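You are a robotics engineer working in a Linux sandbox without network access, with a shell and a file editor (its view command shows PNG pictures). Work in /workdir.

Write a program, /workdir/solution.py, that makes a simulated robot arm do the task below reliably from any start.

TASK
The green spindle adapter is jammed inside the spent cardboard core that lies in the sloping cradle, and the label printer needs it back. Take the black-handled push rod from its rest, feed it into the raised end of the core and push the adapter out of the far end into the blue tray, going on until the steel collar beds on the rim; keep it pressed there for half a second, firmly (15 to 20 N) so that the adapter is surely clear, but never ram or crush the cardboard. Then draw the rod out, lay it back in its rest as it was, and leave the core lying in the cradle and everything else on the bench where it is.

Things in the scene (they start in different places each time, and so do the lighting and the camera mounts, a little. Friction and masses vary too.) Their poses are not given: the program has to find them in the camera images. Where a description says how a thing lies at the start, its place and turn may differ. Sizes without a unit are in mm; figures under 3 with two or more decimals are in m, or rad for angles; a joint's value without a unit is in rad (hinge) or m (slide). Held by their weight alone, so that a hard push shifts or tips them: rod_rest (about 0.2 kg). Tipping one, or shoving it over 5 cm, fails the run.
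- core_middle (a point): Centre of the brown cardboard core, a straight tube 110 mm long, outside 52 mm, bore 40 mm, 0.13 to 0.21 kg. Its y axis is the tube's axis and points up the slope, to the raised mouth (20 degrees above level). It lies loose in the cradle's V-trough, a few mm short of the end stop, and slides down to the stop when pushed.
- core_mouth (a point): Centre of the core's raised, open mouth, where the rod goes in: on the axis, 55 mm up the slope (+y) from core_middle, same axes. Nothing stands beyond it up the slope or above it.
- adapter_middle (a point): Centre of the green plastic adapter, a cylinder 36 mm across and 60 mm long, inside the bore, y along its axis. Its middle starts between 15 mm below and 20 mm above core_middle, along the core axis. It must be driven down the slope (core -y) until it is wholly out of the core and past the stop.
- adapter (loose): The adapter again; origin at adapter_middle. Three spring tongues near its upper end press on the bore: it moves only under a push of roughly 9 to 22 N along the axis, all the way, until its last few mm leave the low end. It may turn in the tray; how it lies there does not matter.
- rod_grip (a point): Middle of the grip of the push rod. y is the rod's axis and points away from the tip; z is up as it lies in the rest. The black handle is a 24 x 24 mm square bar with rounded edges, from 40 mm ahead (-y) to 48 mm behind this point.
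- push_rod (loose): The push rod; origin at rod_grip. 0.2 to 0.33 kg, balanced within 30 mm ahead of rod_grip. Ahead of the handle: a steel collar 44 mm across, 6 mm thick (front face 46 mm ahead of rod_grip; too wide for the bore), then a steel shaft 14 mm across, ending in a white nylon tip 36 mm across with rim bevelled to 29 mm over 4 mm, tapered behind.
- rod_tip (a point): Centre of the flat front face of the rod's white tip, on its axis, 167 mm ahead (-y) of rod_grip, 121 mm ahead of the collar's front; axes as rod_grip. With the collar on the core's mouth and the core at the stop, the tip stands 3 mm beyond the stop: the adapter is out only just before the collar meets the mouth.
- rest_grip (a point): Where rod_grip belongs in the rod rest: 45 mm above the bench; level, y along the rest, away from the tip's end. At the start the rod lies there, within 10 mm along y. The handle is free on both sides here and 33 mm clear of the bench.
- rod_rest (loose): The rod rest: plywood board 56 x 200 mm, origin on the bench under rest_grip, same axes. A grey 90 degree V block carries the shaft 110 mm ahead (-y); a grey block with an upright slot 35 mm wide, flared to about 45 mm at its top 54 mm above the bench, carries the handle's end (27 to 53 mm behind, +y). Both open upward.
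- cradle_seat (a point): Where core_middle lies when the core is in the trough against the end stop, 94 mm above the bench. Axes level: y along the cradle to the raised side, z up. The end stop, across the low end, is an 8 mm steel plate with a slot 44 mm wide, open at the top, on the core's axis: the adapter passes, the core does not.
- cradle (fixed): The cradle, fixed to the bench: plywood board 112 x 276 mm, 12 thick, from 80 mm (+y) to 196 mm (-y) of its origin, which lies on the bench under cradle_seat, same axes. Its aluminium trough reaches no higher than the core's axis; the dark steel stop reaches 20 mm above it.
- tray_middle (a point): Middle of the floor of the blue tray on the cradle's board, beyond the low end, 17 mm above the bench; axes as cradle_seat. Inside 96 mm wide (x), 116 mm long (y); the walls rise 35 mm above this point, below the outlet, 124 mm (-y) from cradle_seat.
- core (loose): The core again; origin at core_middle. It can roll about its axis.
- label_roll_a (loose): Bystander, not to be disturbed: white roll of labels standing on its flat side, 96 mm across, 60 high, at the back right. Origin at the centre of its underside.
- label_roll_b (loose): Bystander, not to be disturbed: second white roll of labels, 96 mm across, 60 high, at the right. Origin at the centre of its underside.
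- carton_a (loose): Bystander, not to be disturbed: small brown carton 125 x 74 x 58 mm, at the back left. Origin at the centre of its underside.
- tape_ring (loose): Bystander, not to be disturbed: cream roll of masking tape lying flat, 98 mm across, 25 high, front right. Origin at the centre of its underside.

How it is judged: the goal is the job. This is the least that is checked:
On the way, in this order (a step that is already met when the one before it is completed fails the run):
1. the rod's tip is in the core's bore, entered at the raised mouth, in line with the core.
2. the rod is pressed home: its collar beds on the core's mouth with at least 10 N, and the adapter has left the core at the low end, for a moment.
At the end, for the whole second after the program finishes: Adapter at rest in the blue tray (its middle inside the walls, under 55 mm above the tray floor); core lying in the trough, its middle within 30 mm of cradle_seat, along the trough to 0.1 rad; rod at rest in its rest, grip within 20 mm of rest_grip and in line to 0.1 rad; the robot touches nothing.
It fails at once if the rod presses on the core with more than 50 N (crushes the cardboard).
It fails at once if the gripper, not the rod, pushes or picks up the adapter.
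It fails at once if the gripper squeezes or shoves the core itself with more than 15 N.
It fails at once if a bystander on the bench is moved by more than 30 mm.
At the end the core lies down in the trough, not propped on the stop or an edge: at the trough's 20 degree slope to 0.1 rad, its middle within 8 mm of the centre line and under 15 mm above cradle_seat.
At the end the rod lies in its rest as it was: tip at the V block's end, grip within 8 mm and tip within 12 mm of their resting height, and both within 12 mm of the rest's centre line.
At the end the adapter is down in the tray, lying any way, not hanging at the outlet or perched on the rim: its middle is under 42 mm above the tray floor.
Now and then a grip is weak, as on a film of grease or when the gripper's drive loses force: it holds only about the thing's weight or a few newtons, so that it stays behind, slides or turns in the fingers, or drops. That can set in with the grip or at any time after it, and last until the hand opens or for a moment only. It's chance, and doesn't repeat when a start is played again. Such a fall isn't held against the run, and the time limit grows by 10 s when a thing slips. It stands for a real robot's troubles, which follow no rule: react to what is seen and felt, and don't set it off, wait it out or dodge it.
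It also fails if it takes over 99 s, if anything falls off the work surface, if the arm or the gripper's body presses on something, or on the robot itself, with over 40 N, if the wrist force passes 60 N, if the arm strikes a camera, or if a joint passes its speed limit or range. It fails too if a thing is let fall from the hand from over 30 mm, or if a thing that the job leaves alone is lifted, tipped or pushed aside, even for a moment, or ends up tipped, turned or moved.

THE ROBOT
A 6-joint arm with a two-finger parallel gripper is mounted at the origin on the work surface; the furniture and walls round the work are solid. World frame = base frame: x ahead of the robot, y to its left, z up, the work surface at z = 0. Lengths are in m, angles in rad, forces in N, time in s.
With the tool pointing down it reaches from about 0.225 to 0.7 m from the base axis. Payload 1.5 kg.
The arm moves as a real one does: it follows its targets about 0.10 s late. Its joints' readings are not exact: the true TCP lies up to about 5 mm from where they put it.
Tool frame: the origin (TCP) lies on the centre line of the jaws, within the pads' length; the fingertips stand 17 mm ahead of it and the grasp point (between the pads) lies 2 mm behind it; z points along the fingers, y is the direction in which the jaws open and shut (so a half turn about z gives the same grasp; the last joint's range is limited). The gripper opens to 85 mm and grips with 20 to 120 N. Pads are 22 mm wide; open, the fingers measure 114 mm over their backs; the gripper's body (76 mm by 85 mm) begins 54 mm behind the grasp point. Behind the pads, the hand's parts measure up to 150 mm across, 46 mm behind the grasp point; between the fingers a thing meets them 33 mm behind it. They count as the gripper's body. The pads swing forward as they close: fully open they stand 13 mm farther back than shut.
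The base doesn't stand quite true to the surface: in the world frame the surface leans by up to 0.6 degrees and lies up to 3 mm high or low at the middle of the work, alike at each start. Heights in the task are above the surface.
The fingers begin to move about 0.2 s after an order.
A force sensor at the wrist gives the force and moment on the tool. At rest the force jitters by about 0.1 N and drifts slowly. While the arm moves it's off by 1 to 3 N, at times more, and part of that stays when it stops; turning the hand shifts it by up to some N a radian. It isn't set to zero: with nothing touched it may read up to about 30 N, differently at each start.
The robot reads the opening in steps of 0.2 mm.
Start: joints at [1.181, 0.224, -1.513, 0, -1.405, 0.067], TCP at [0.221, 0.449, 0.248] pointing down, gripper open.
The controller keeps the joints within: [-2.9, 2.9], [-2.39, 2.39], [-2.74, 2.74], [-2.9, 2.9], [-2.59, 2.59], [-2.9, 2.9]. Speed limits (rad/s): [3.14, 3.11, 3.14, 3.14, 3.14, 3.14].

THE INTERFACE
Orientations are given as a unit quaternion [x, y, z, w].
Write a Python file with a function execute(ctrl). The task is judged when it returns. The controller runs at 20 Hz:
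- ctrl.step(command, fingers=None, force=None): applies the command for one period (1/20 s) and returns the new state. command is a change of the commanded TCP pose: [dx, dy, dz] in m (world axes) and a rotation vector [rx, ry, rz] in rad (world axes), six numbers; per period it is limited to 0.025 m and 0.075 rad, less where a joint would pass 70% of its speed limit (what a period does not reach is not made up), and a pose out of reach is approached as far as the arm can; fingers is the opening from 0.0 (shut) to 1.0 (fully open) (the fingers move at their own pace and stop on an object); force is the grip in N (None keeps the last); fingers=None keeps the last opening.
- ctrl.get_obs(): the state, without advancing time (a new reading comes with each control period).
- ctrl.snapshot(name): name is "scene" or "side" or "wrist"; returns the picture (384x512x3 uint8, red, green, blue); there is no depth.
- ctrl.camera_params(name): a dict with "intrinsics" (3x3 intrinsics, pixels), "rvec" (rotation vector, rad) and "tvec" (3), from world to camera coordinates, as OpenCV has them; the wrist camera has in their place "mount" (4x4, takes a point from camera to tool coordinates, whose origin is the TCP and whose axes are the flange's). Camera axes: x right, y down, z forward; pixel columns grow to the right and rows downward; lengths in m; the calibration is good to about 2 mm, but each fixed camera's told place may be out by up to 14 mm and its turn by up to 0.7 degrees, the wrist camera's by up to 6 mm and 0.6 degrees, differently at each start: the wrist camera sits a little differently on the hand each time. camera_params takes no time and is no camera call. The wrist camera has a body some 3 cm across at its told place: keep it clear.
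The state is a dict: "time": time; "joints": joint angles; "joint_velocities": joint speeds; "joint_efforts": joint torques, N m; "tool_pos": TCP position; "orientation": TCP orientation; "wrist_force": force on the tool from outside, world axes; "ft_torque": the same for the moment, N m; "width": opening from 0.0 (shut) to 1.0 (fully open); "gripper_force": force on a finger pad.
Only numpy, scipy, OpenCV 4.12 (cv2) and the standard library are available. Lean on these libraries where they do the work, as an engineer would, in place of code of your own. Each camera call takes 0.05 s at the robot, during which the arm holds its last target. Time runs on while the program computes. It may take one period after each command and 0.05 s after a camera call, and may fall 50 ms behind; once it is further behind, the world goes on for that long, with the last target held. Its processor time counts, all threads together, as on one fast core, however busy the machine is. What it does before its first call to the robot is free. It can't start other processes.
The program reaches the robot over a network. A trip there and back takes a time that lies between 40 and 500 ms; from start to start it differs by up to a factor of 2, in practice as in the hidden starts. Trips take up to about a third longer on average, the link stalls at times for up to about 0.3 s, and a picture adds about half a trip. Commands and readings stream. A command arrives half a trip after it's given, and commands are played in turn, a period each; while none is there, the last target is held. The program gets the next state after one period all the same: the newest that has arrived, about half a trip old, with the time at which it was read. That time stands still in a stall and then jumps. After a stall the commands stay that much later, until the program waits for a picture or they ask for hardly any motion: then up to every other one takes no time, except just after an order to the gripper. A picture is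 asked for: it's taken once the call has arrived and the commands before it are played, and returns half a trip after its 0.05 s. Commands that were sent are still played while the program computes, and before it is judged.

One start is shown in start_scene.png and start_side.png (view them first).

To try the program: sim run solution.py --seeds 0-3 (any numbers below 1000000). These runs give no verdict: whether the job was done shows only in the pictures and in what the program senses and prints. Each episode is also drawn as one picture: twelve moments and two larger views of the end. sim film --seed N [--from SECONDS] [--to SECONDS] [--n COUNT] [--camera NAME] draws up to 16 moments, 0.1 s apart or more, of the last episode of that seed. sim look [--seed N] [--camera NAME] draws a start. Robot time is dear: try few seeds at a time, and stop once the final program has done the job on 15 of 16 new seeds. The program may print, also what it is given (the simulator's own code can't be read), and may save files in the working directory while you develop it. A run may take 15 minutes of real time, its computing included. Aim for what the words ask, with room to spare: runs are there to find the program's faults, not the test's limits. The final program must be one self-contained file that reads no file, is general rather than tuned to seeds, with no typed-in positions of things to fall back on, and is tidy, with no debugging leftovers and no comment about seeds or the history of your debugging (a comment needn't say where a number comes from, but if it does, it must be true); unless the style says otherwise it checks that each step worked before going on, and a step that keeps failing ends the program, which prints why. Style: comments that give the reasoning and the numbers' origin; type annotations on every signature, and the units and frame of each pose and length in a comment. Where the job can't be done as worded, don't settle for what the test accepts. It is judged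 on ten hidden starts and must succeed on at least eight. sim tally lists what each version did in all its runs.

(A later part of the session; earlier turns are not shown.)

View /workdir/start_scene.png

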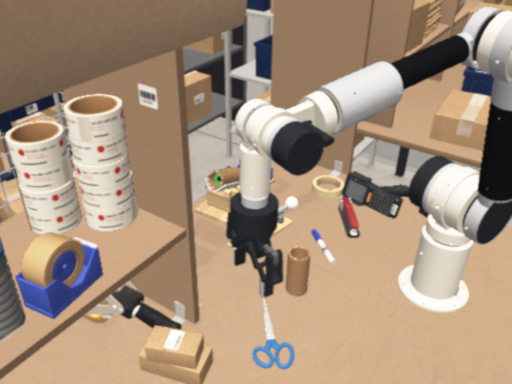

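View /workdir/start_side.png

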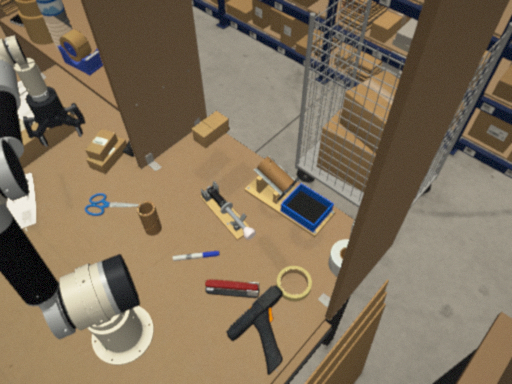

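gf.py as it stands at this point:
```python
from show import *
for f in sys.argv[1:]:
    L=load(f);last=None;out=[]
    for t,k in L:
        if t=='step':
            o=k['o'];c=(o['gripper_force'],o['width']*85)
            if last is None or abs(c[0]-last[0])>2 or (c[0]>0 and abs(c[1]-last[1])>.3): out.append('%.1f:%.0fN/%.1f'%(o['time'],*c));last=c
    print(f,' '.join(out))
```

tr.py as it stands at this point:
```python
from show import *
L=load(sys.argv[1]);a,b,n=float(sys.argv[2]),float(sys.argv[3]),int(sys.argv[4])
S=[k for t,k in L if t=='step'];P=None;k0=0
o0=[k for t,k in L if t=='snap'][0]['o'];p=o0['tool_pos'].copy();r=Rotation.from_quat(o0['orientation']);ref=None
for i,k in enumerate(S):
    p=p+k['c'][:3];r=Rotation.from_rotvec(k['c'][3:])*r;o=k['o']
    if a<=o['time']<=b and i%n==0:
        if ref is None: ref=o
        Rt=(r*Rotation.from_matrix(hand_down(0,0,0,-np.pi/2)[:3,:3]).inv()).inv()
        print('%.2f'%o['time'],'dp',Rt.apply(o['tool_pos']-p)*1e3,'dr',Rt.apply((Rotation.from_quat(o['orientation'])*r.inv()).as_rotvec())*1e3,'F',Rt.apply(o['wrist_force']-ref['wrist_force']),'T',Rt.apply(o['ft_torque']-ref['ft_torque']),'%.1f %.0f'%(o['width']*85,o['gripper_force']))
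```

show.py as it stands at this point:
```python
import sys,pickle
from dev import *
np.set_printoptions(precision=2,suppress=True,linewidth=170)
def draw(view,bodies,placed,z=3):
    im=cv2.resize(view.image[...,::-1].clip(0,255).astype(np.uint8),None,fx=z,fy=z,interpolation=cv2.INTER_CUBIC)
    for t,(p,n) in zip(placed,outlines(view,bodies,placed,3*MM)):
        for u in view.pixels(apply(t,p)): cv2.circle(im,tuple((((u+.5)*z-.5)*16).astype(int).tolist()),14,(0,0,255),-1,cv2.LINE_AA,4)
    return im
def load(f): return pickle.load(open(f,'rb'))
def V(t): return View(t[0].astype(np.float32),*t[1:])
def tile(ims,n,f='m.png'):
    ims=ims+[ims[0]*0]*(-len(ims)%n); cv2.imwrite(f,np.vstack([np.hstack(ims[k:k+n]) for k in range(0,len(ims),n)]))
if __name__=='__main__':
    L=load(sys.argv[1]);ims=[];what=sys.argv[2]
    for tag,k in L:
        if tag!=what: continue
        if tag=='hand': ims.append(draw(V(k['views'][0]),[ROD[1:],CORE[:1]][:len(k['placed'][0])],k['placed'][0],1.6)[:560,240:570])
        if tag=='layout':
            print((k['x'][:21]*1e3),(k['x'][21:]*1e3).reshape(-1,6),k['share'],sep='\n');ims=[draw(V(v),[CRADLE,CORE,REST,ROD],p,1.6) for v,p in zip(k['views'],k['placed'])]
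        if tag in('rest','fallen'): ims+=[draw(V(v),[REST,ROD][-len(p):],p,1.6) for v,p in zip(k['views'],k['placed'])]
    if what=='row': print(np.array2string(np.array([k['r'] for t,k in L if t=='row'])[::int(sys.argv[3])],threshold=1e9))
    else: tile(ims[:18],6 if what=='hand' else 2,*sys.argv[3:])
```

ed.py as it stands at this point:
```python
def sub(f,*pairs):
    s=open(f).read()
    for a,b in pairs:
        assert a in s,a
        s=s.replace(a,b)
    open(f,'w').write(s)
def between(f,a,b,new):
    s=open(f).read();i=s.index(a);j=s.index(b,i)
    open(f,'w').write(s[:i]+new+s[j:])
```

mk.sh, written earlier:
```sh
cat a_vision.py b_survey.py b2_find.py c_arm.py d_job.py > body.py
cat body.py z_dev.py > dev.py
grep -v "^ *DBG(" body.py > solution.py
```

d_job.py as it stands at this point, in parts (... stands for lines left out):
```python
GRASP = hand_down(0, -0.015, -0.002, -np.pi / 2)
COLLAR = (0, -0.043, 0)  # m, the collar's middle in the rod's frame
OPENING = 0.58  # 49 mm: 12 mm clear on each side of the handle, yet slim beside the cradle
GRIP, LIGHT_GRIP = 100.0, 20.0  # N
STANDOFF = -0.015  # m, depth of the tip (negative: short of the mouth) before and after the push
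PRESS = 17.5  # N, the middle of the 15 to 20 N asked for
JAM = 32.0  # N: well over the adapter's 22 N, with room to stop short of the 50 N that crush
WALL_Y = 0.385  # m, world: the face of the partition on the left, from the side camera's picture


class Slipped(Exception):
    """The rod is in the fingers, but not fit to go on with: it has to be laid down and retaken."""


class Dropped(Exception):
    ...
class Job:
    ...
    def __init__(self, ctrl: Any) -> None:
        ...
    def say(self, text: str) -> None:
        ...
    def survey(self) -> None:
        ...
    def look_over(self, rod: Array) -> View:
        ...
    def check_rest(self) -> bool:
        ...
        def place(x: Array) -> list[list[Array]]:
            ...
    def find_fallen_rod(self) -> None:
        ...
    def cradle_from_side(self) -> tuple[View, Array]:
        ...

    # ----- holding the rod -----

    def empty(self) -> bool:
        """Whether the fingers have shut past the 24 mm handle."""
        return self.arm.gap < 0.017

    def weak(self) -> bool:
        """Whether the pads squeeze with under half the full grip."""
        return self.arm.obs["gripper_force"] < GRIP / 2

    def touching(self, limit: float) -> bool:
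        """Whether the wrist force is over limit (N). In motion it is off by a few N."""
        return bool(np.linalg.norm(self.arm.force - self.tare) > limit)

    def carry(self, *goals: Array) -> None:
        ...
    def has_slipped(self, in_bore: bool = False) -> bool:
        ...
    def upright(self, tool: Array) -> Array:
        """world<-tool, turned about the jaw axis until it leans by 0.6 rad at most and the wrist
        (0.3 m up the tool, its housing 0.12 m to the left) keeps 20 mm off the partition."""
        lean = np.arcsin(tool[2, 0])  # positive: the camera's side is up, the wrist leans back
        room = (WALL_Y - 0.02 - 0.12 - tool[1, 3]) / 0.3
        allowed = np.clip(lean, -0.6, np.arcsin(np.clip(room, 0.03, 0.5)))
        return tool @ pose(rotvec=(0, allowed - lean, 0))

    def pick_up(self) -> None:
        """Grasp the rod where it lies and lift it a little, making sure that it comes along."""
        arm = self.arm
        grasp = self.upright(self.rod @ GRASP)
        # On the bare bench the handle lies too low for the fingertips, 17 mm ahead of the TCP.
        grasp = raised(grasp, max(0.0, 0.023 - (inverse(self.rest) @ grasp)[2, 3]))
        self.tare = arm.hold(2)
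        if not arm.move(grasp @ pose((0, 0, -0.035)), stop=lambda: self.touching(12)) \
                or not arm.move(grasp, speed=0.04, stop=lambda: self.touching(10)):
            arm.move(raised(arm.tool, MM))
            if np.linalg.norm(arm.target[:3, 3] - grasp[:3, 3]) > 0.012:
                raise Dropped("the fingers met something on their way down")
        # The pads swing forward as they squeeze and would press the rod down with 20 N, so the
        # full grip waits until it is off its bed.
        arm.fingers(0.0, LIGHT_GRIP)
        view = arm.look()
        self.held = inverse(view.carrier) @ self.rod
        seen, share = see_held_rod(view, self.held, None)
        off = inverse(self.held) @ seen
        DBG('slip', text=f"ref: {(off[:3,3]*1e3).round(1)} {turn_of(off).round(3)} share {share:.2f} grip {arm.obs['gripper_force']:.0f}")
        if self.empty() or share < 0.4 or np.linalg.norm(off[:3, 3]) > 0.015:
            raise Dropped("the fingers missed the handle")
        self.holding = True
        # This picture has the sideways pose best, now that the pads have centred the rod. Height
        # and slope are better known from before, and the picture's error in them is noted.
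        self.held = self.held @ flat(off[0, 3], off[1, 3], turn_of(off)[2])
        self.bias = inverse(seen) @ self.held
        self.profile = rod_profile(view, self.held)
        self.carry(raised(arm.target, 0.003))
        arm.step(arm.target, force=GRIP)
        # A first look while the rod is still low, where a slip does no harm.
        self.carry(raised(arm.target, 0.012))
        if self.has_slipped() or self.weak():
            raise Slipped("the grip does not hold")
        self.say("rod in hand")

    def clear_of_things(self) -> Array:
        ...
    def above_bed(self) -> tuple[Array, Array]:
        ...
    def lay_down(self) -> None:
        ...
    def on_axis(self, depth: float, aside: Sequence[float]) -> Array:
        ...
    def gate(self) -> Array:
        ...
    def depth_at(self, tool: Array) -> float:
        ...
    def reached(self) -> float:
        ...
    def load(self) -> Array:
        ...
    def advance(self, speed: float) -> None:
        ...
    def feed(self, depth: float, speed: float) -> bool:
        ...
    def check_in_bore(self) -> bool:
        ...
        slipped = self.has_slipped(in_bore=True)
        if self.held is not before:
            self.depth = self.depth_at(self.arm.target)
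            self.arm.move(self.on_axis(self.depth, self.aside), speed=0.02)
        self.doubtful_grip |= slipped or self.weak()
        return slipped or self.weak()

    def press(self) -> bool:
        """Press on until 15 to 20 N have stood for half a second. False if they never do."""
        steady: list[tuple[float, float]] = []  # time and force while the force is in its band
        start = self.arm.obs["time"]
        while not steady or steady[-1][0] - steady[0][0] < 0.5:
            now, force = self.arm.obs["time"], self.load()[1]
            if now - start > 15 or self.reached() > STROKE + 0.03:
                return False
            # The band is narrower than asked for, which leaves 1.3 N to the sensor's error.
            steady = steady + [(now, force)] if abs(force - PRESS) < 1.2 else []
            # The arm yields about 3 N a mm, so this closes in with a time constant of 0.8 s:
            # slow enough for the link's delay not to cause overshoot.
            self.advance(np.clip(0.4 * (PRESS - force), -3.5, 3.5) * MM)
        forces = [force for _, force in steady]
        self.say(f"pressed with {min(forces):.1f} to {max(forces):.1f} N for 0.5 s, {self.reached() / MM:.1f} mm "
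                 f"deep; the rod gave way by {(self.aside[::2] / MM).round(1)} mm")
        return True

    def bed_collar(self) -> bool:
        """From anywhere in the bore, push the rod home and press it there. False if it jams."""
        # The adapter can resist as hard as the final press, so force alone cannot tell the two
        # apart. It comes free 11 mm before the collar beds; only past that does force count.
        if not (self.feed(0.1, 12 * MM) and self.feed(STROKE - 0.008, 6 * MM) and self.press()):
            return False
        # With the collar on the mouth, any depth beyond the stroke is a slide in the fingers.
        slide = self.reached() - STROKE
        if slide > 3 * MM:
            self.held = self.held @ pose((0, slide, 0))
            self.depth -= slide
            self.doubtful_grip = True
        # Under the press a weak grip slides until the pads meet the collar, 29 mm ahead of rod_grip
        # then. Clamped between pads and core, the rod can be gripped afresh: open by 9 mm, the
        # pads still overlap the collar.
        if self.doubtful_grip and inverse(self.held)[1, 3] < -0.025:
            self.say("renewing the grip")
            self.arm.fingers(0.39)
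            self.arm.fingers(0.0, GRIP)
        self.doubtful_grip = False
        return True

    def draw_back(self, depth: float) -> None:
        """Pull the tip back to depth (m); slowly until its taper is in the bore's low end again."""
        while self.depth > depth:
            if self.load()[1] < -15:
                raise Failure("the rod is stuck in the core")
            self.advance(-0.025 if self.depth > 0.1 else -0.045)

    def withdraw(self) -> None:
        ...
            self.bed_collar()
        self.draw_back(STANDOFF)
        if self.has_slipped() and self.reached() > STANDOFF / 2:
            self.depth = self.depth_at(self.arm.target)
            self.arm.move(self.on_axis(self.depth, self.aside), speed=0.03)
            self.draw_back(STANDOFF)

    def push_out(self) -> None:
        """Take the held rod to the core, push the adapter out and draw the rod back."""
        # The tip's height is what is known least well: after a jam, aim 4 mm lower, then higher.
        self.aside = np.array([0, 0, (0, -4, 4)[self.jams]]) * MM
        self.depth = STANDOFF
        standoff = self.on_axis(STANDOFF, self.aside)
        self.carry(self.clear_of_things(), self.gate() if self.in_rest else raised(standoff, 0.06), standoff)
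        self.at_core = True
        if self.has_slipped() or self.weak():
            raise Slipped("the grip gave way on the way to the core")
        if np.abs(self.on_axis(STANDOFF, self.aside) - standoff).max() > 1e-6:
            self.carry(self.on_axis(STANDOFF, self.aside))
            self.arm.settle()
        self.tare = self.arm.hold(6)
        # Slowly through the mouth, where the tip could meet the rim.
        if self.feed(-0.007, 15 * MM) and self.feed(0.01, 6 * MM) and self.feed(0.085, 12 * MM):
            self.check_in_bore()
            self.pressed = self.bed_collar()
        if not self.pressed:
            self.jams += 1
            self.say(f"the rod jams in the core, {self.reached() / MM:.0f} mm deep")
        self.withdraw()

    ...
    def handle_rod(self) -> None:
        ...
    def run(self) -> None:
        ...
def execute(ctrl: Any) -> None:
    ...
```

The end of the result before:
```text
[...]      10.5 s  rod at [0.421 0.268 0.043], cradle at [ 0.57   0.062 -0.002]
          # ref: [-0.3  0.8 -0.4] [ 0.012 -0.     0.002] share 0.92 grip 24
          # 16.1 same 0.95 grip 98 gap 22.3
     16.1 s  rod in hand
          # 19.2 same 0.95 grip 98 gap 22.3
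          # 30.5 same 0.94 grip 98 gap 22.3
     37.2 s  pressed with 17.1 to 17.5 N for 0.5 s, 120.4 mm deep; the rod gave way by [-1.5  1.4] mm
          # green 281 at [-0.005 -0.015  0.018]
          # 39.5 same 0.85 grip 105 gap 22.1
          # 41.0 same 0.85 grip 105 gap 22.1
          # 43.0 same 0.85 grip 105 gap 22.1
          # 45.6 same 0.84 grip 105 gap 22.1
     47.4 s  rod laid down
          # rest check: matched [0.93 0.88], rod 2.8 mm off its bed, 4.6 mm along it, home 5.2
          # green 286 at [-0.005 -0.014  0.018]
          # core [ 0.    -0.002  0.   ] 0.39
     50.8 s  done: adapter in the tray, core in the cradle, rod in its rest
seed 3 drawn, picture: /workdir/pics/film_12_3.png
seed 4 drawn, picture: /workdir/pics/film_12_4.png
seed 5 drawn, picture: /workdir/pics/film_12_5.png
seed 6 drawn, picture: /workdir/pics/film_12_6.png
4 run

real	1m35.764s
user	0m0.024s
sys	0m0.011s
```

```bash
cd /workdir; python3 gf.py d/r352216.pkl d/r350961.pkl; python3 tr.py d/r350961.pkl 13.2 19.2 2 | cut -c1-7,60-; python3 tr.py d/r352216.pkl 16.4 19.2 2| cut -c1-7,60-
```

View /workdir/pics/film_12_6.png

```text
d/r352216.pkl 0.8:0N/85.0 14.0:22N/23.5 15.6:98N/22.3 18.4:36N/23.3 18.5:24N/23.5 18.5:102N/22.1 24.1:0N/25.5 29.2:22N/23.5 30.9:98N/22.3 47.3:100N/22.3 63.4:64N/23.0 63.4:0N/27.0
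d/r350961.pkl 0.8:0N/85.0 13.6:22N/23.5 15.2:54N/23.0 16.4:50N/23.0 16.5:47N/23.0 16.6:42N/23.0 16.6:39N/23.0 16.7:100N/21.8 24.0:0N/24.3 29.1:9N/23.8 29.2:21N/23.5 29.4:10N/23.8 30.8:8N/23.8 30.9:98N/22.3 48.3:100N/22.3 54.5:102N/22.3 65.2:19N/23.8 65.2:0N/31.7
13.24 d. 0.] T [0. 0. 0.] 49.3 0
13.33 d3  0.03 -0.08] T [ 0.01 -0.   -0.01] 48.8 0
13.45 d6 -0.14  0.06] T [-0.02 -0.01 -0.  ] 32.5 0
13.55 d1.01  3.21] T [ 0.21  0.05 -0.02] 23.5 22
13.65 d1.19  3.81] T [ 0.25  0.08 -0.02] 23.5 22
13.75 d2 -0.75  0.3 ] T [-0.08  0.03  0.  ] 23.5 21
13.85 d  -0.51  0.19] T [-0.09  0.03  0.  ] 23.5 21
13.96 d8 -0.44  0.22] T [-0.08  0.04  0.01] 23.5 21
14.05 d1 -0.62  0.2 ] T [-0.09  0.03  0.01] 23.5 21
14.62 d6 -0.58  0.37] T [-0.09  0.03 -0.  ] 23.5 21
14.71 d6 -0.51  0.19] T [-0.09  0.03  0.01] 23.5 21
14.82 d  -0.58  0.28] T [-0.09  0.03  0.  ] 23.5 21
14.93 d1 -0.44  0.19] T [-0.08  0.03 -0.  ] 23.5 21
15.03 d9 -0.68  0.25] T [-0.09  0.03  0.  ] 23.5 21
15.12 d   0.25 -2.19] T [ 0.01 -0.09  0.01] 23.5 21
15.22 d1 -0.36 -3.62] T [ 0.01  0.01 -0.  ] 23.0 54
15.32 d8 -0.29 -4.17] T [ 0.   -0.01 -0.02] 23.0 54
15.42 d8 -0.43 -2.87] T [0.02 0.   0.  ] 23.0 54
15.53 d7 -0.99 -3.66] T [-0.02  0.01 -0.  ] 23.0 54
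15.62 d7 -0.51 -3.33] T [ 0.01  0.   -0.01] 23.0 54
15.72 d1 -0.8  -2.96] T [ 0.01 -0.01  0.  ] 23.0 54
15.82 d6 -0.27 -3.43] T [ 0.01 -0.   -0.  ] 23.0 54
15.91 d8 -0.44 -3.54] T [ 0.   -0.02 -0.  ] 23.0 54
15.98 d4 -0.44 -3.55] T [-0.    0.01  0.  ] 23.0 54
16.41 d7 -0.29 -3.5 ] T [-0.   -0.01  0.  ] 23.0 50
16.50 d0.16 -3.29] T [-0.  0. -0.] 23.0 47
16.62 d1.24 -1.   -4.33] T [-0.01 -0.06  0.03] 23.0 39
16.69 d0.96 -1.24 -4.29] T [-0.    0.   -0.01] 21.8 100
16.80 d0.25 -0.52 -2.86] T [ 0.01 -0.02 -0.  ] 21.8 100
16.92 d [ 1.07 -0.75 -3.01] T [-0.    0.    0.01] 21.8 100
17.00 d [ 0.06 -0.75 -3.01] T [-0.01  0.03 -0.01] 21.8 100
17.10 d] F [-0.18 -1.47 -3.4 ] T [-0.05  0.03  0.  ] 21.8 101
17.21 d] F [ 0.17 -0.87 -1.85] T [-0.11  0.01  0.01] 21.8 101
17.32 d] F [ 0.16  0.19 -1.88] T [-0.14 -0.    0.03] 21.8 101
17.42 d] F [ 0.16 -2.79 -2.29] T [-0.26  0.03  0.07] 21.8 101
17.52 d] F [-0.76 -0.48 -3.25] T [-0.26 -0.04  0.12] 21.8 101
17.62 d [ 0.33 -2.37 -2.46] T [-0.34  0.    0.13] 21.8 101
17.72 d [ 1.13  0.07 -2.85] T [-0.35  0.06  0.17] 21.8 101
17.82 d0.97 -2.02 -0.97] T [-0.39  0.07  0.16] 21.8 101
17.92 d0.9  -1.13 -3.76] T [-0.46  0.03  0.17] 21.8 101
18.02 d0.64 -0.74 -2.99] T [-0.47 -0.01  0.17] 21.8 101
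18.12 d3.68 -0.52 -2.71] T [-0.45 -0.05  0.15] 21.8 101
18.22 d1.26 -2.81 -4.1 ] T [-0.47 -0.07  0.17] 21.8 101
18.28 d0.57 -2.46 -5.11] T [-0.47 -0.09  0.18] 21.8 101
18.41 d  -2.11 -1.57] T [-0.45 -0.1   0.17] 21.8 101
18.51 d1.71 -2.82] T [-0.46 -0.04  0.18] 21.8 101
18.62 d1.79 -2.93] T [-0.47 -0.02  0.18] 21.8 101
18.72 d1.69 -3.  ] T [-0.46 -0.02  0.18] 21.8 101
18.81 d1.99 -3.13] T [-0.45 -0.02  0.17] 21.8 101
18.92 d1.8  -2.92] T [-0.47  0.    0.18] 21.8 101
16.73 d. 0.] T [0. 0. 0.] 22.3 98
16.82 d0.06 -0.02 -0.25] T [-0. -0. -0.] 22.3 98
16.93 d0.23  1.36 -0.4 ] T [ 0.01  0.01 -0.  ] 22.3 98
17.02 d0.77  0.15 -0.38] T [-0.   -0.01 -0.  ] 22.3 98
17.11 d.36 0.15 0.85] T [ 0.   -0.01 -0.01] 22.3 98
17.22 d [ 1.03 -0.04  0.28] T [ 0.   -0.01 -0.  ] 22.3 98
17.32 d [ 0.95 -1.15 -0.3 ] T [-0.03 -0.03  0.01] 22.3 98
17.43 d] F [-0.91 -0.27 -1.16] T [-0.    0.03 -0.  ] 22.3 98
17.53 d] F [ 0.36  0.03 -0.78] T [ 0.02 -0.08  0.01] 22.3 98
17.60 d] F [ 0.45  1.75 -0.56] T [-0.05 -0.06  0.01] 22.3 98
17.73 d] F [ 2.17  0.79 -0.47] T [-0.17 -0.04 -0.  ] 22.3 98
17.82 d] F [ 0.35  1.26 -0.26] T [-0.25 -0.02 -0.01] 22.3 98
17.93 d [ 0.25  0.35 -0.53] T [-0.34  0.02 -0.03] 22.3 98
18.02 d [0.72 0.22 2.79] T [-0.29 -0.08 -0.02] 22.3 98
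18.13 d0.93 -1.22  1.71] T [-0.43  0.11 -0.03] 22.3 98
18.21 d1.38 -0.62  1.05] T [-0.39  0.01 -0.03] 22.3 98
18.32 d.54 1.91 1.14] T [-0.39 -0.03 -0.03] 22.3 98
18.43 d0.57  0.77 -0.27] T [-0.4  -0.07 -0.02] 23.3 36
18.52 d.47 1.84 0.74] T [-0.29 -0.05 -0.02] 22.1 102
18.62 d 0.91 0.18] T [-0.38 -0.11 -0.02] 22.1 102
18.73 d0.62 -0.91] T [-0.4  -0.06 -0.03] 22.1 102
18.82 d2  0.15 -0.52] T [-0.39 -0.03 -0.02] 22.1 102
18.93 d7  0.53 -0.13] T [-0.39 -0.04 -0.02] 22.1 102
19.02 d1  0.51 -0.38] T [-0.38 -0.03 -0.03] 22.1 102
19.13 d5  0.41 -0.48] T [-0.38 -0.03 -0.03] 22.1 102
```

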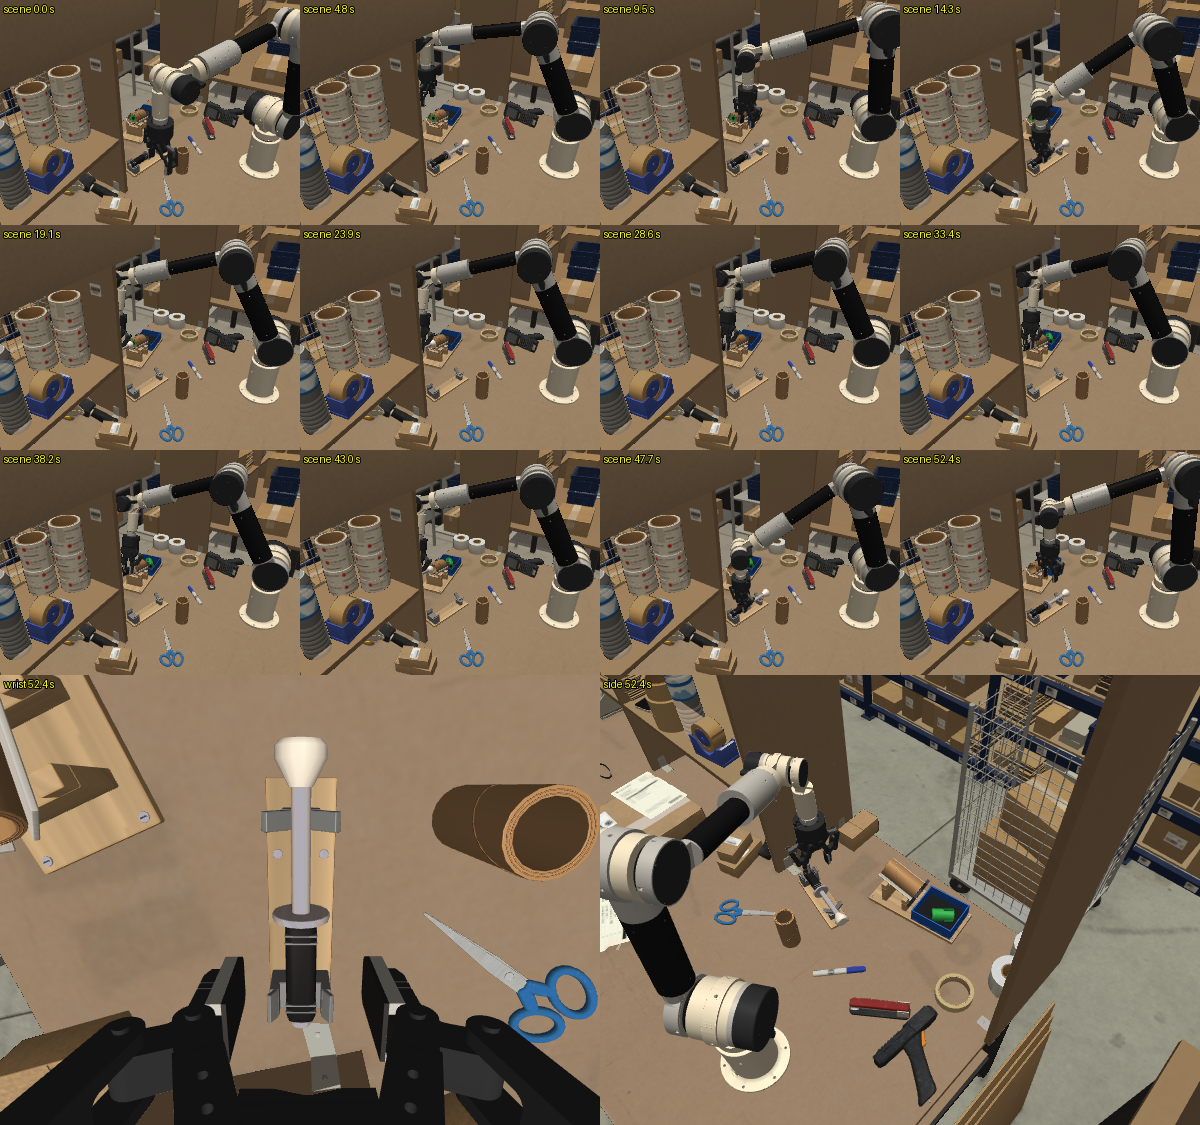

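```bash
cd /workdir; cat > fk.py <<'E'
from show import *
def fk(q):
    s=(1,1,-1,1,-1,1);r=np.eye(3);Rs=[]
    for a,k,x in zip('zyyzyz',s,q): r=r@Rotation.from_euler(a,k*x).as_matrix();Rs.append(r)
    sh=np.array([0,0,.2616])+.0126*Rs[0][:,1];el=sh+.3573*Rs[1][:,2];w=el+.4255*Rs[2][:,2];w2=w-.0459*Rs[3][:,1]
    return el,w,w2,Rs
def cyl(c,ax,a,b,r):
    u=np.cross(ax,[.1,.2,1]);u/=np.linalg.norm(u);v=np.cross(ax,u);t=np.linspace(0,6.28,40)[:,None]
    return np.vstack([c+ax*k+r*(np.cos(t)*u+np.sin(t)*v) for k in (a,b)])
def housing(q):
    el,w,w2,Rs=fk(q);return cyl(w2,Rs[3][:,1],-.04,.125,.048)
if __name__=='__main__':
    log,Vs=pickle.load(open('d/p1.pkl','rb'));ims=[]
    for n,p,im,o in [Vs[i] for i in (2,9,10)]+[('scene',*pickle.load(open('d/p0.pkl','rb'))['scene'],pickle.load(open('d/p0.pkl','rb'))['obs'])]:
        im=cv2.resize(im[...,::-1],None,fx=2,fy=2,interpolation=cv2.INTER_CUBIC)
        P=np.vstack([housing(o['joints']),[(.392,.39,z) for z in np.arange(0,.7,.02)],[(x,.385,0) for x in np.arange(.39,.68,.01)]])
        for u in cv2.projectPoints(P,p['rvec'],p['tvec'],p['intrinsics'],None)[0][:,0]: cv2.circle(im,(int(u[0]*2),int(u[1]*2)),1,(0,0,255),-1)
        ims.append(im[:700,100:900])
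    tile(ims,2)
    # partition foot from wrist picture
    n,p,im,o=Vs[0];c=pose(o['tool_pos'],Rotation.from_quat(o['orientation']).as_rotvec())@p['mount']
    for u in ((62,360),(2,55)):
        d=c[:3,:3]@np.linalg.solve(p['intrinsics'],[u[0]/1.776,u[1]/1.776,1]);print((c[:3,3]-d*(c[2,3]+.005)/d[2])*1e3)
    for f in sys.argv[1:]:
        H=np.vstack([housing(k['o']['joints']) for t,k in load(f) if t=='step'])
        print(f,np.hypot(np.maximum(.392-H[:,0],0),np.maximum(.385-H[:,1],0)).min())
E
python3 fk.py d/r3*.pkl
```

View /workdir/m.png

```text
[387.05 406.53  -5.  ]
[600.5  402.22  -5.  ]
d/r326108.pkl 0.09848642930360525
d/r333722.pkl 0.041825269185991554
d/r334701.pkl 0.004552791328079292
d/r344075.pkl 0.033933726645817675
d/r350961.pkl 0.022231371597184843
d/r352216.pkl 0.012397841652720787
```

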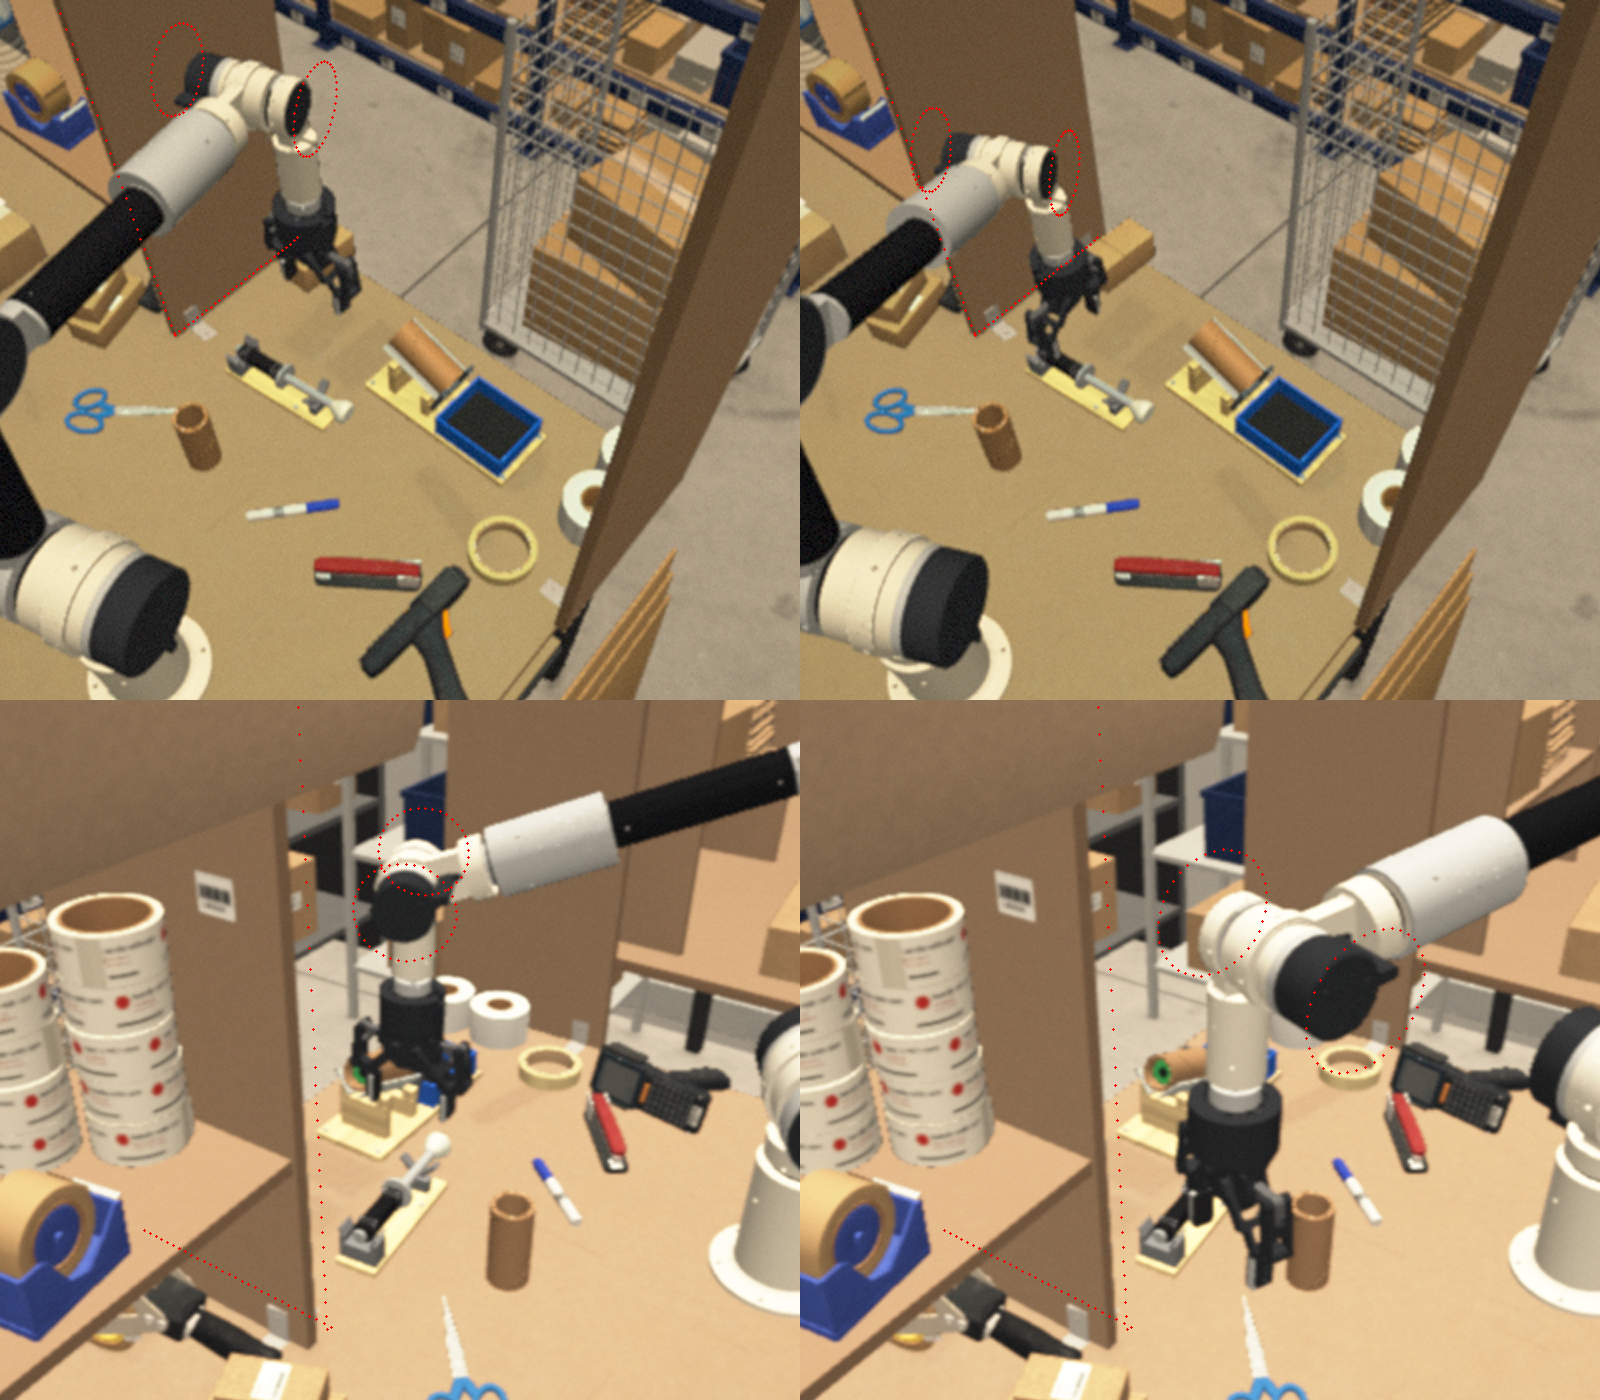

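```bash
cd /workdir; python3 - <<'E'
from ed import *
f='d_job.py'
sub(f,("WALL_Y = 0.385  # m, world: the face of the partition on the left, from the side camera's picture","WALL_Y = 0.40  # m, world: the face of the fixed partition on the left, from a wrist picture"),
("its housing 0.12 m to the left","its housing 0.11 m to the left"),("WALL_Y - 0.02 - 0.12","WALL_Y - 0.02 - 0.11"),
('''    def weak(self) -> bool:
        """Whether the pads squeeze with under half the full grip."""
        return self.arm.obs["gripper_force"] < GRIP / 2
''','''    def weak(self, ordered: float = GRIP) -> bool:
        """Whether the pads squeeze with much less than the ordered force (N)."""
        return self.arm.obs["gripper_force"] < 0.75 * ordered
'''),
('''        arm.fingers(0.0, LIGHT_GRIP)
        view = arm.look()
''','''        arm.fingers(0.0, LIGHT_GRIP)
        view = arm.look()
        if self.weak(LIGHT_GRIP) and not self.empty():
            self.say("the grip feels weak: taking it again")
            arm.fingers(OPENING)
            arm.fingers(0.0, LIGHT_GRIP)
            view = arm.look()
'''),
('''        start = self.arm.obs["time"]
        while not steady''','''        start = self.arm.obs["time"]
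        deepest = STROKE + self.slack() + 0.008
        while not steady'''),
("self.reached() > STROKE + 0.03:","self.reached() > deepest:"),
('''            self.advance(np.clip(0.4 * (PRESS - force), -3.5, 3.5) * MM)
''','''            speed = np.clip(0.4 * (PRESS - force), -3.5, 3.5) * MM
            sliding = force < 8 and STROKE + 2 * MM < self.reached() < deepest - 0.012
            self.advance(8 * MM if sliding else speed)
'''),
('''    def press(self)''','''    def slack(self) -> float:
        """How far (m) the rod could slide back before its collar, 40 mm ahead of rod_grip, meets
        the 22 mm wide pads."""
        return inverse(self.held)[1, 3] + 0.040 - 0.011

    def press(self)'''),
('''        if not (self.feed(0.1, 12 * MM) and self.feed(STROKE - 0.008, 6 * MM) and self.press()):''',
'''        if not (self.feed(0.1, (20 if self.pressed else 12) * MM)
                and self.feed(STROKE - 0.008, 6 * MM) and self.press()):'''),
('''        # Under the press a weak grip slides until the pads meet the collar, 29 mm ahead of rod_grip
        # then. Clamped between pads and core, the rod can be gripped afresh: open by 9 mm, the
        # pads still overlap the collar.
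        if self.doubtful_grip and inverse(self.held)[1, 3] < -0.025:''','''        # Under the press a weak grip slides until the pads meet the collar. Clamped between pads
        # and core, the rod can be gripped afresh: open to 33 mm, the pads still overlap the collar.
        if self.doubtful_grip and self.slack() < 4 * MM:'''))
between(f,"    def draw_back(","    def push_out(",'''    def draw_back(self, depth: float, wary: bool = False) -> None:
        """Pull the tip back to depth (m); slowly until its taper is in the bore's low end again.
        wary: halt early if the grip weakens while the tip is still 20 mm or more in the bore."""
        while self.depth > depth and not (wary and self.depth > 0.02 and self.weak()):
            if self.load()[1] < -15:
                raise Failure("the rod is stuck in the core")
            self.advance(-0.025 if self.depth > 0.1 else -0.045)

    def withdraw(self) -> None:
        """Draw the rod out, in stages shorter than the 63 mm of handle behind the pads' middle:
        if it stays behind, that is seen while it can still be pushed home and gripped afresh."""
        stages, returns = [0.09, 0.05, STANDOFF], 0
        while self.pressed and stages and returns < 2:
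            self.draw_back(stages[0], wary=True)
            if self.depth < 0:
                break
            again = False
            if len(stages) == 3 and not adapter_in_tray(*self.cradle_from_side()):
                # The adapter may have borne the press, the rod having slid back in the fingers.
                self.say("the adapter is not seen in the tray")
                again = True
            if self.check_in_bore() or again:
                self.bed_collar()
                stages, returns = [0.09, 0.05, STANDOFF], returns + 1
            elif self.depth <= stages[0] + 2 * MM:
                stages.pop(0)
        self.draw_back(STANDOFF)
        if self.has_slipped() and self.reached() > STANDOFF / 2:  # it lags: the tip is not clear yet
            self.depth = self.depth_at(self.arm.target)
            self.arm.move(self.on_axis(self.depth, self.aside), speed=0.03)
            self.draw_back(STANDOFF)

''')
E
cat > z_emu.py <<'E'

# development only: loosen the fingers at a chosen moment to exercise the recovery
_J={}
_init=Job.__init__
def _i(s,c): _init(s,c); _J['j']=s
Job.__init__=_i
_st=_Rec.step
def _step(s,c,fingers=None,force=None):
    j=_J.get('j'); key=abs(int(s.c.camera_params('side')['tvec'][0]*1e6))
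    if j is not None and key in EMU:
        cond,w,dur=EMU[key]; t=j.arm.obs['time']
        if 't0' not in _J and j.holding and cond(j):
            _J['t0']=t; _J['on']=True; fingers=w/85; print('   EMU on',t)
        elif _J.get('on'):
            if fingers is not None and fingers>.3: _J['on']=False
            elif t-_J['t0']>dur: _J['on']=False; fingers=0.0; print('   EMU off',t)
    return _st(s,c,fingers,force)
_Rec.step=_step
E
cat > e1.py <<'E'
EMU={352216:(lambda j:not j.pressed and j.arm.target[2,3]>.15,26,.4),
350961:(lambda j:j.at_core and j.depth>.03,23.95,99),
326108:(lambda j:j.pressed and not j.at_core and j.arm.target[2,3]<.125,26,.4),
334701:(lambda j:j.pressed and j.depth<.075,23.95,99)}
E
sh mk.sh; cat dev.py z_emu.py e1.py > emu.py; sim run emu.py --seeds 3-6
```

```text
seed 3: ran (71.3 s, 3.6 s of it while the program computed)
  peaks (forces smoothed over 0.04 s; joint_speed as a share of its limit): {'wrist_N': 16.31, 'joint_speed': 0.44}
  printed:
    d/r352216.pkl
    survey: outlines matched: core [0.93 1.  ], rod [0.75 0.77]
     10.8 s  rod at [0.461 0.241 0.04 ], cradle at [ 0.523 -0.019  0.   ]
          # ref: [0.2 0.3 2.7] [ 0.015 -0.    -0.001] share 0.86 grip 23
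          # 16.6 same 0.97 grip 98 gap 22.3
     16.6 s  rod in hand
       EMU on 17.5833
       EMU off 18.0083
     18.5 s  the rod has left the fingers
          # rest check: matched [0.95 0.08], rod 4.4 mm off its bed, -12.3 mm along it, home 3.1
     29.1 s  fallen rod at [0.363 0.194 0.015], 76% of its outline matched
          # ref: [0.2 0.8 1.8] [ 0.011 -0.     0.001] share 0.92 grip 25
          # 34.6 same 0.94 grip 102 gap 21.8
     34.6 s  rod in hand
          # 37.4 same 0.93 grip 103 gap 21.8
          # 48.1 same 0.91 grip 103 gap 21.8
     55.2 s  pressed with 16.4 to 17.0 N for 0.5 s, 120.6 mm deep; the rod gave way by [-0.1  0.6] mm
          # green 265 at [0.001 0.011 0.018]
          # 57.9 same 0.92 grip 103 gap 21.8
          # 59.6 same 0.92 grip 103 gap 21.8
          # 61.8 same 0.91 grip 103 gap 21.8
          # 64.2 same 0.93 grip 103 gap 21.8
     66.1 s  rod laid down
          # rest check: matched [0.93 0.83], rod 3.1 mm off its bed, 3.4 mm along it, home 3.1
          # green 266 at [0.002 0.011 0.018]
          # core [-0.002 -0.002  0.   ] 0.44
     69.6 s  done: adapter in the tray, core in the cradle, rod in its rest
seed 4: ran (78.85 s, 4.39 s of it while the program computed)
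  peaks (forces smoothed over 0.04 s; joint_speed as a share of its limit): {'wrist_N': 18.0, 'joint_speed': 0.42}
  printed:
    numpy/_core/fromnumeric.py:3860: RuntimeWarning: Mean of empty slice.
      return _methods._mean(a, axis=axis, dtype=dtype,
    numpy/_core/_methods.py:136: RuntimeWarning: invalid value encountered in divide
      ret = um.true_divide(
    d/r350961.pkl
    survey: outlines matched: core [0.88 1.  ], rod [0.82 0.87]
     10.2 s  rod at [0.417 0.225 0.04 ], cradle at [ 0.547  0.058 -0.005]
     14.3 s  the grip feels weak: taking it again
          # ref: [ 0.3  0.3 -1.9] [0.009 0.    0.006] share 0.86 grip 23
          # 18.2 same 0.97 grip 99 gap 22.6
     18.2 s  rod in hand
          # 21.2 same 0.97 grip 100 gap 22.6
       EMU on 26.275
          # 31.9 same 0.31 grip 0 gap 24.0
     31.9 s  the rod has moved in the fingers and is hard to make out
     39.9 s  pressed with 16.4 to 17.1 N for 0.5 s, 118.9 mm deep; the rod gave way by [0. 7.] mm
          # green 0 at [nan nan nan]
     40.2 s  the adapter is not seen in the tray
          # 41.1 same -0.05 grip 7 gap 24.0
     41.1 s  the rod has moved in the fingers and is hard to make out
     41.8 s  pressed with 17.0 to 17.2 N for 0.5 s, 119.0 mm deep; the rod gave way by [0. 7.] mm
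          # green 0 at [nan nan nan]
     42.0 s  the adapter is not seen in the tray
          # 43.0 same -0.05 grip 7 gap 24.0
     43.0 s  the rod has moved in the fingers and is hard to make out
     43.6 s  pressed with 16.9 to 17.2 N for 0.5 s, 119.0 mm deep; the rod gave way by [0. 7.] mm
          # 47.8 same 0.00 grip 0 gap 24.0
     47.8 s  the rod has moved in the fingers and is hard to make out
          # 50.2 same -0.12 grip 0 gap 24.0
     50.2 s  the rod has moved in the fingers and is hard to make out
     52.6 s  rod laid down
          # rest check: matched [0.95 0.08], rod 6.6 mm off its bed, 0.5 mm along it, home 7.3
     63.3 s  fallen rod at [0.581 0.26  0.027], 79% of its outline matched
          # ref: [ 0.2  0.2 -1.3] [ 0.    -0.     0.001] share 0.91 grip 24
          # 68.8 same 0.90 grip 98 gap 22.6
     68.8 s  rod in hand
          # 71.8 same 0.93 grip 98 gap 22.6
     73.6 s  rod laid down
          # rest check: matched [0.95 0.85], rod 3.9 mm off its bed, 6.2 mm along it, home 7.3
          # green 0 at [nan nan nan]
    stopped: the rod is back in its rest, but the adapter is not seen in the tray
seed 5: ran (55.48 s, 2.45 s of it while the program computed)
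  peaks (forces smoothed over 0.04 s; joint_speed as a share of its limit): {'wrist_N': 16.93, 'joint_speed': 0.33}
  printed:
    d/r326108.pkl
    survey: outlines matched: core [0.91 0.99], rod [0.81 0.81]
     11.5 s  rod at [0.45  0.046 0.042], cradle at [ 0.602 -0.011 -0.005]
     15.6 s  the grip feels weak: taking it again
          # ref: [-0.   0.9 -2.5] [0.002 0.    0.003] share 0.86 grip 23
          # 19.8 same 0.97 grip 99 gap 22.3
     19.8 s  rod in hand
          # 23.0 same 0.95 grip 100 gap 22.3
          # 33.8 same 0.96 grip 100 gap 22.3
     41.5 s  pressed with 16.3 to 17.4 N for 0.5 s, 119.7 mm deep; the rod gave way by [0. 2.] mm
          # green 290 at [0.003 0.007 0.018]
          # 44.1 same 0.93 grip 100 gap 22.3
          # 45.7 same 0.93 grip 99 gap 22.3
          # 47.9 same 0.93 grip 99 gap 22.3
       EMU on 49.1917
       EMU off 49.5917
     50.4 s  the rod has left the fingers
          # rest check: matched [0.93 0.85], rod 2.6 mm off its bed, 12.0 mm along it, home -1.7
          # green 287 at [0.    0.007 0.018]
          # core [-0.002  0.     0.   ] 0.41
     53.8 s  done: adapter in the tray, core in the cradle, rod in its rest
seed 6: stopped at 88.73 s: the arm or the gripper's body pressed on something with over 40 N (gripper body on shelf_unit_c0) (88.73 s, 3.88 s of it while the program computed)
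  peaks (forces smoothed over 0.04 s; joint_speed as a share of its limit): {'wrist_N': 37.22, 'joint_speed': 0.65}
  printed:
    d/r334701.pkl
    survey: outlines matched: core [0.91 1.  ], rod [0.83 0.89]
     10.4 s  rod at [0.42  0.268 0.043], cradle at [ 0.57   0.062 -0.002]
          # ref: [-0.5  0.8 -0.5] [ 0.011 -0.     0.003] share 0.92 grip 24
     16.1 s  the rod met something on its way
     17.4 s  rod laid down
          # rest check: matched [0.92 0.89], rod 2.4 mm off its bed, 4.9 mm along it, home 5.2
          # ref: [-0.2  0.9 -0.2] [ 0.013 -0.     0.002] share 0.91 grip 24
     25.3 s  the rod met something on its way
     26.7 s  rod laid down
          # rest check: matched [0.93 0.89], rod 2.6 mm off its bed, 4.6 mm along it, home 5.2
          # ref: [-0.2  0.9 -0.4] [ 0.013 -0.     0.002] share 0.88 grip 24
          # 34.5 same 0.95 grip 98 gap 22.3
     34.5 s  rod in hand
          # 37.3 same 0.95 grip 98 gap 22.3
          # 48.5 same 0.93 grip 98 gap 22.3
     55.1 s  pressed with 16.4 to 17.7 N for 0.5 s, 120.4 mm deep; the rod gave way by [-1.5  0.7] mm
          # green 243 at [0.007 0.021 0.018]
          # 57.5 same 0.89 grip 102 gap 22.3
       EMU on 57.6917
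          # 58.6 same 0.01 grip 0 gap 24.0
     58.6 s  the rod has moved in the fingers and is hard to make out
          # green 245 at [0.008 0.024 0.018]
          # 70.6 same 0.03 grip 0 gap 24.0
     70.6 s  the rod has moved in the fingers and is hard to make out
          # 75.6 same -0.15 grip 0 gap 24.0
     75.6 s  the rod has moved in the fingers and is hard to make out
          # 78.1 same -0.04 grip 0 gap 24.0
     78.1 s  the rod has moved in the fingers and is hard to make out
     80.4 s  rod laid down
          # rest check: matched [0.96 0.14], rod 4.6 mm off its bed, 0.2 mm along it, home 5.2
seed 3 drawn, picture: /workdir/pics/film_16_3.png
seed 4 drawn, picture: /workdir/pics/film_16_4.png
seed 5 drawn, picture: /workdir/pics/film_16_5.png
seed 6 drawn, picture: /workdir/pics/film_16_6.png
4 run
```

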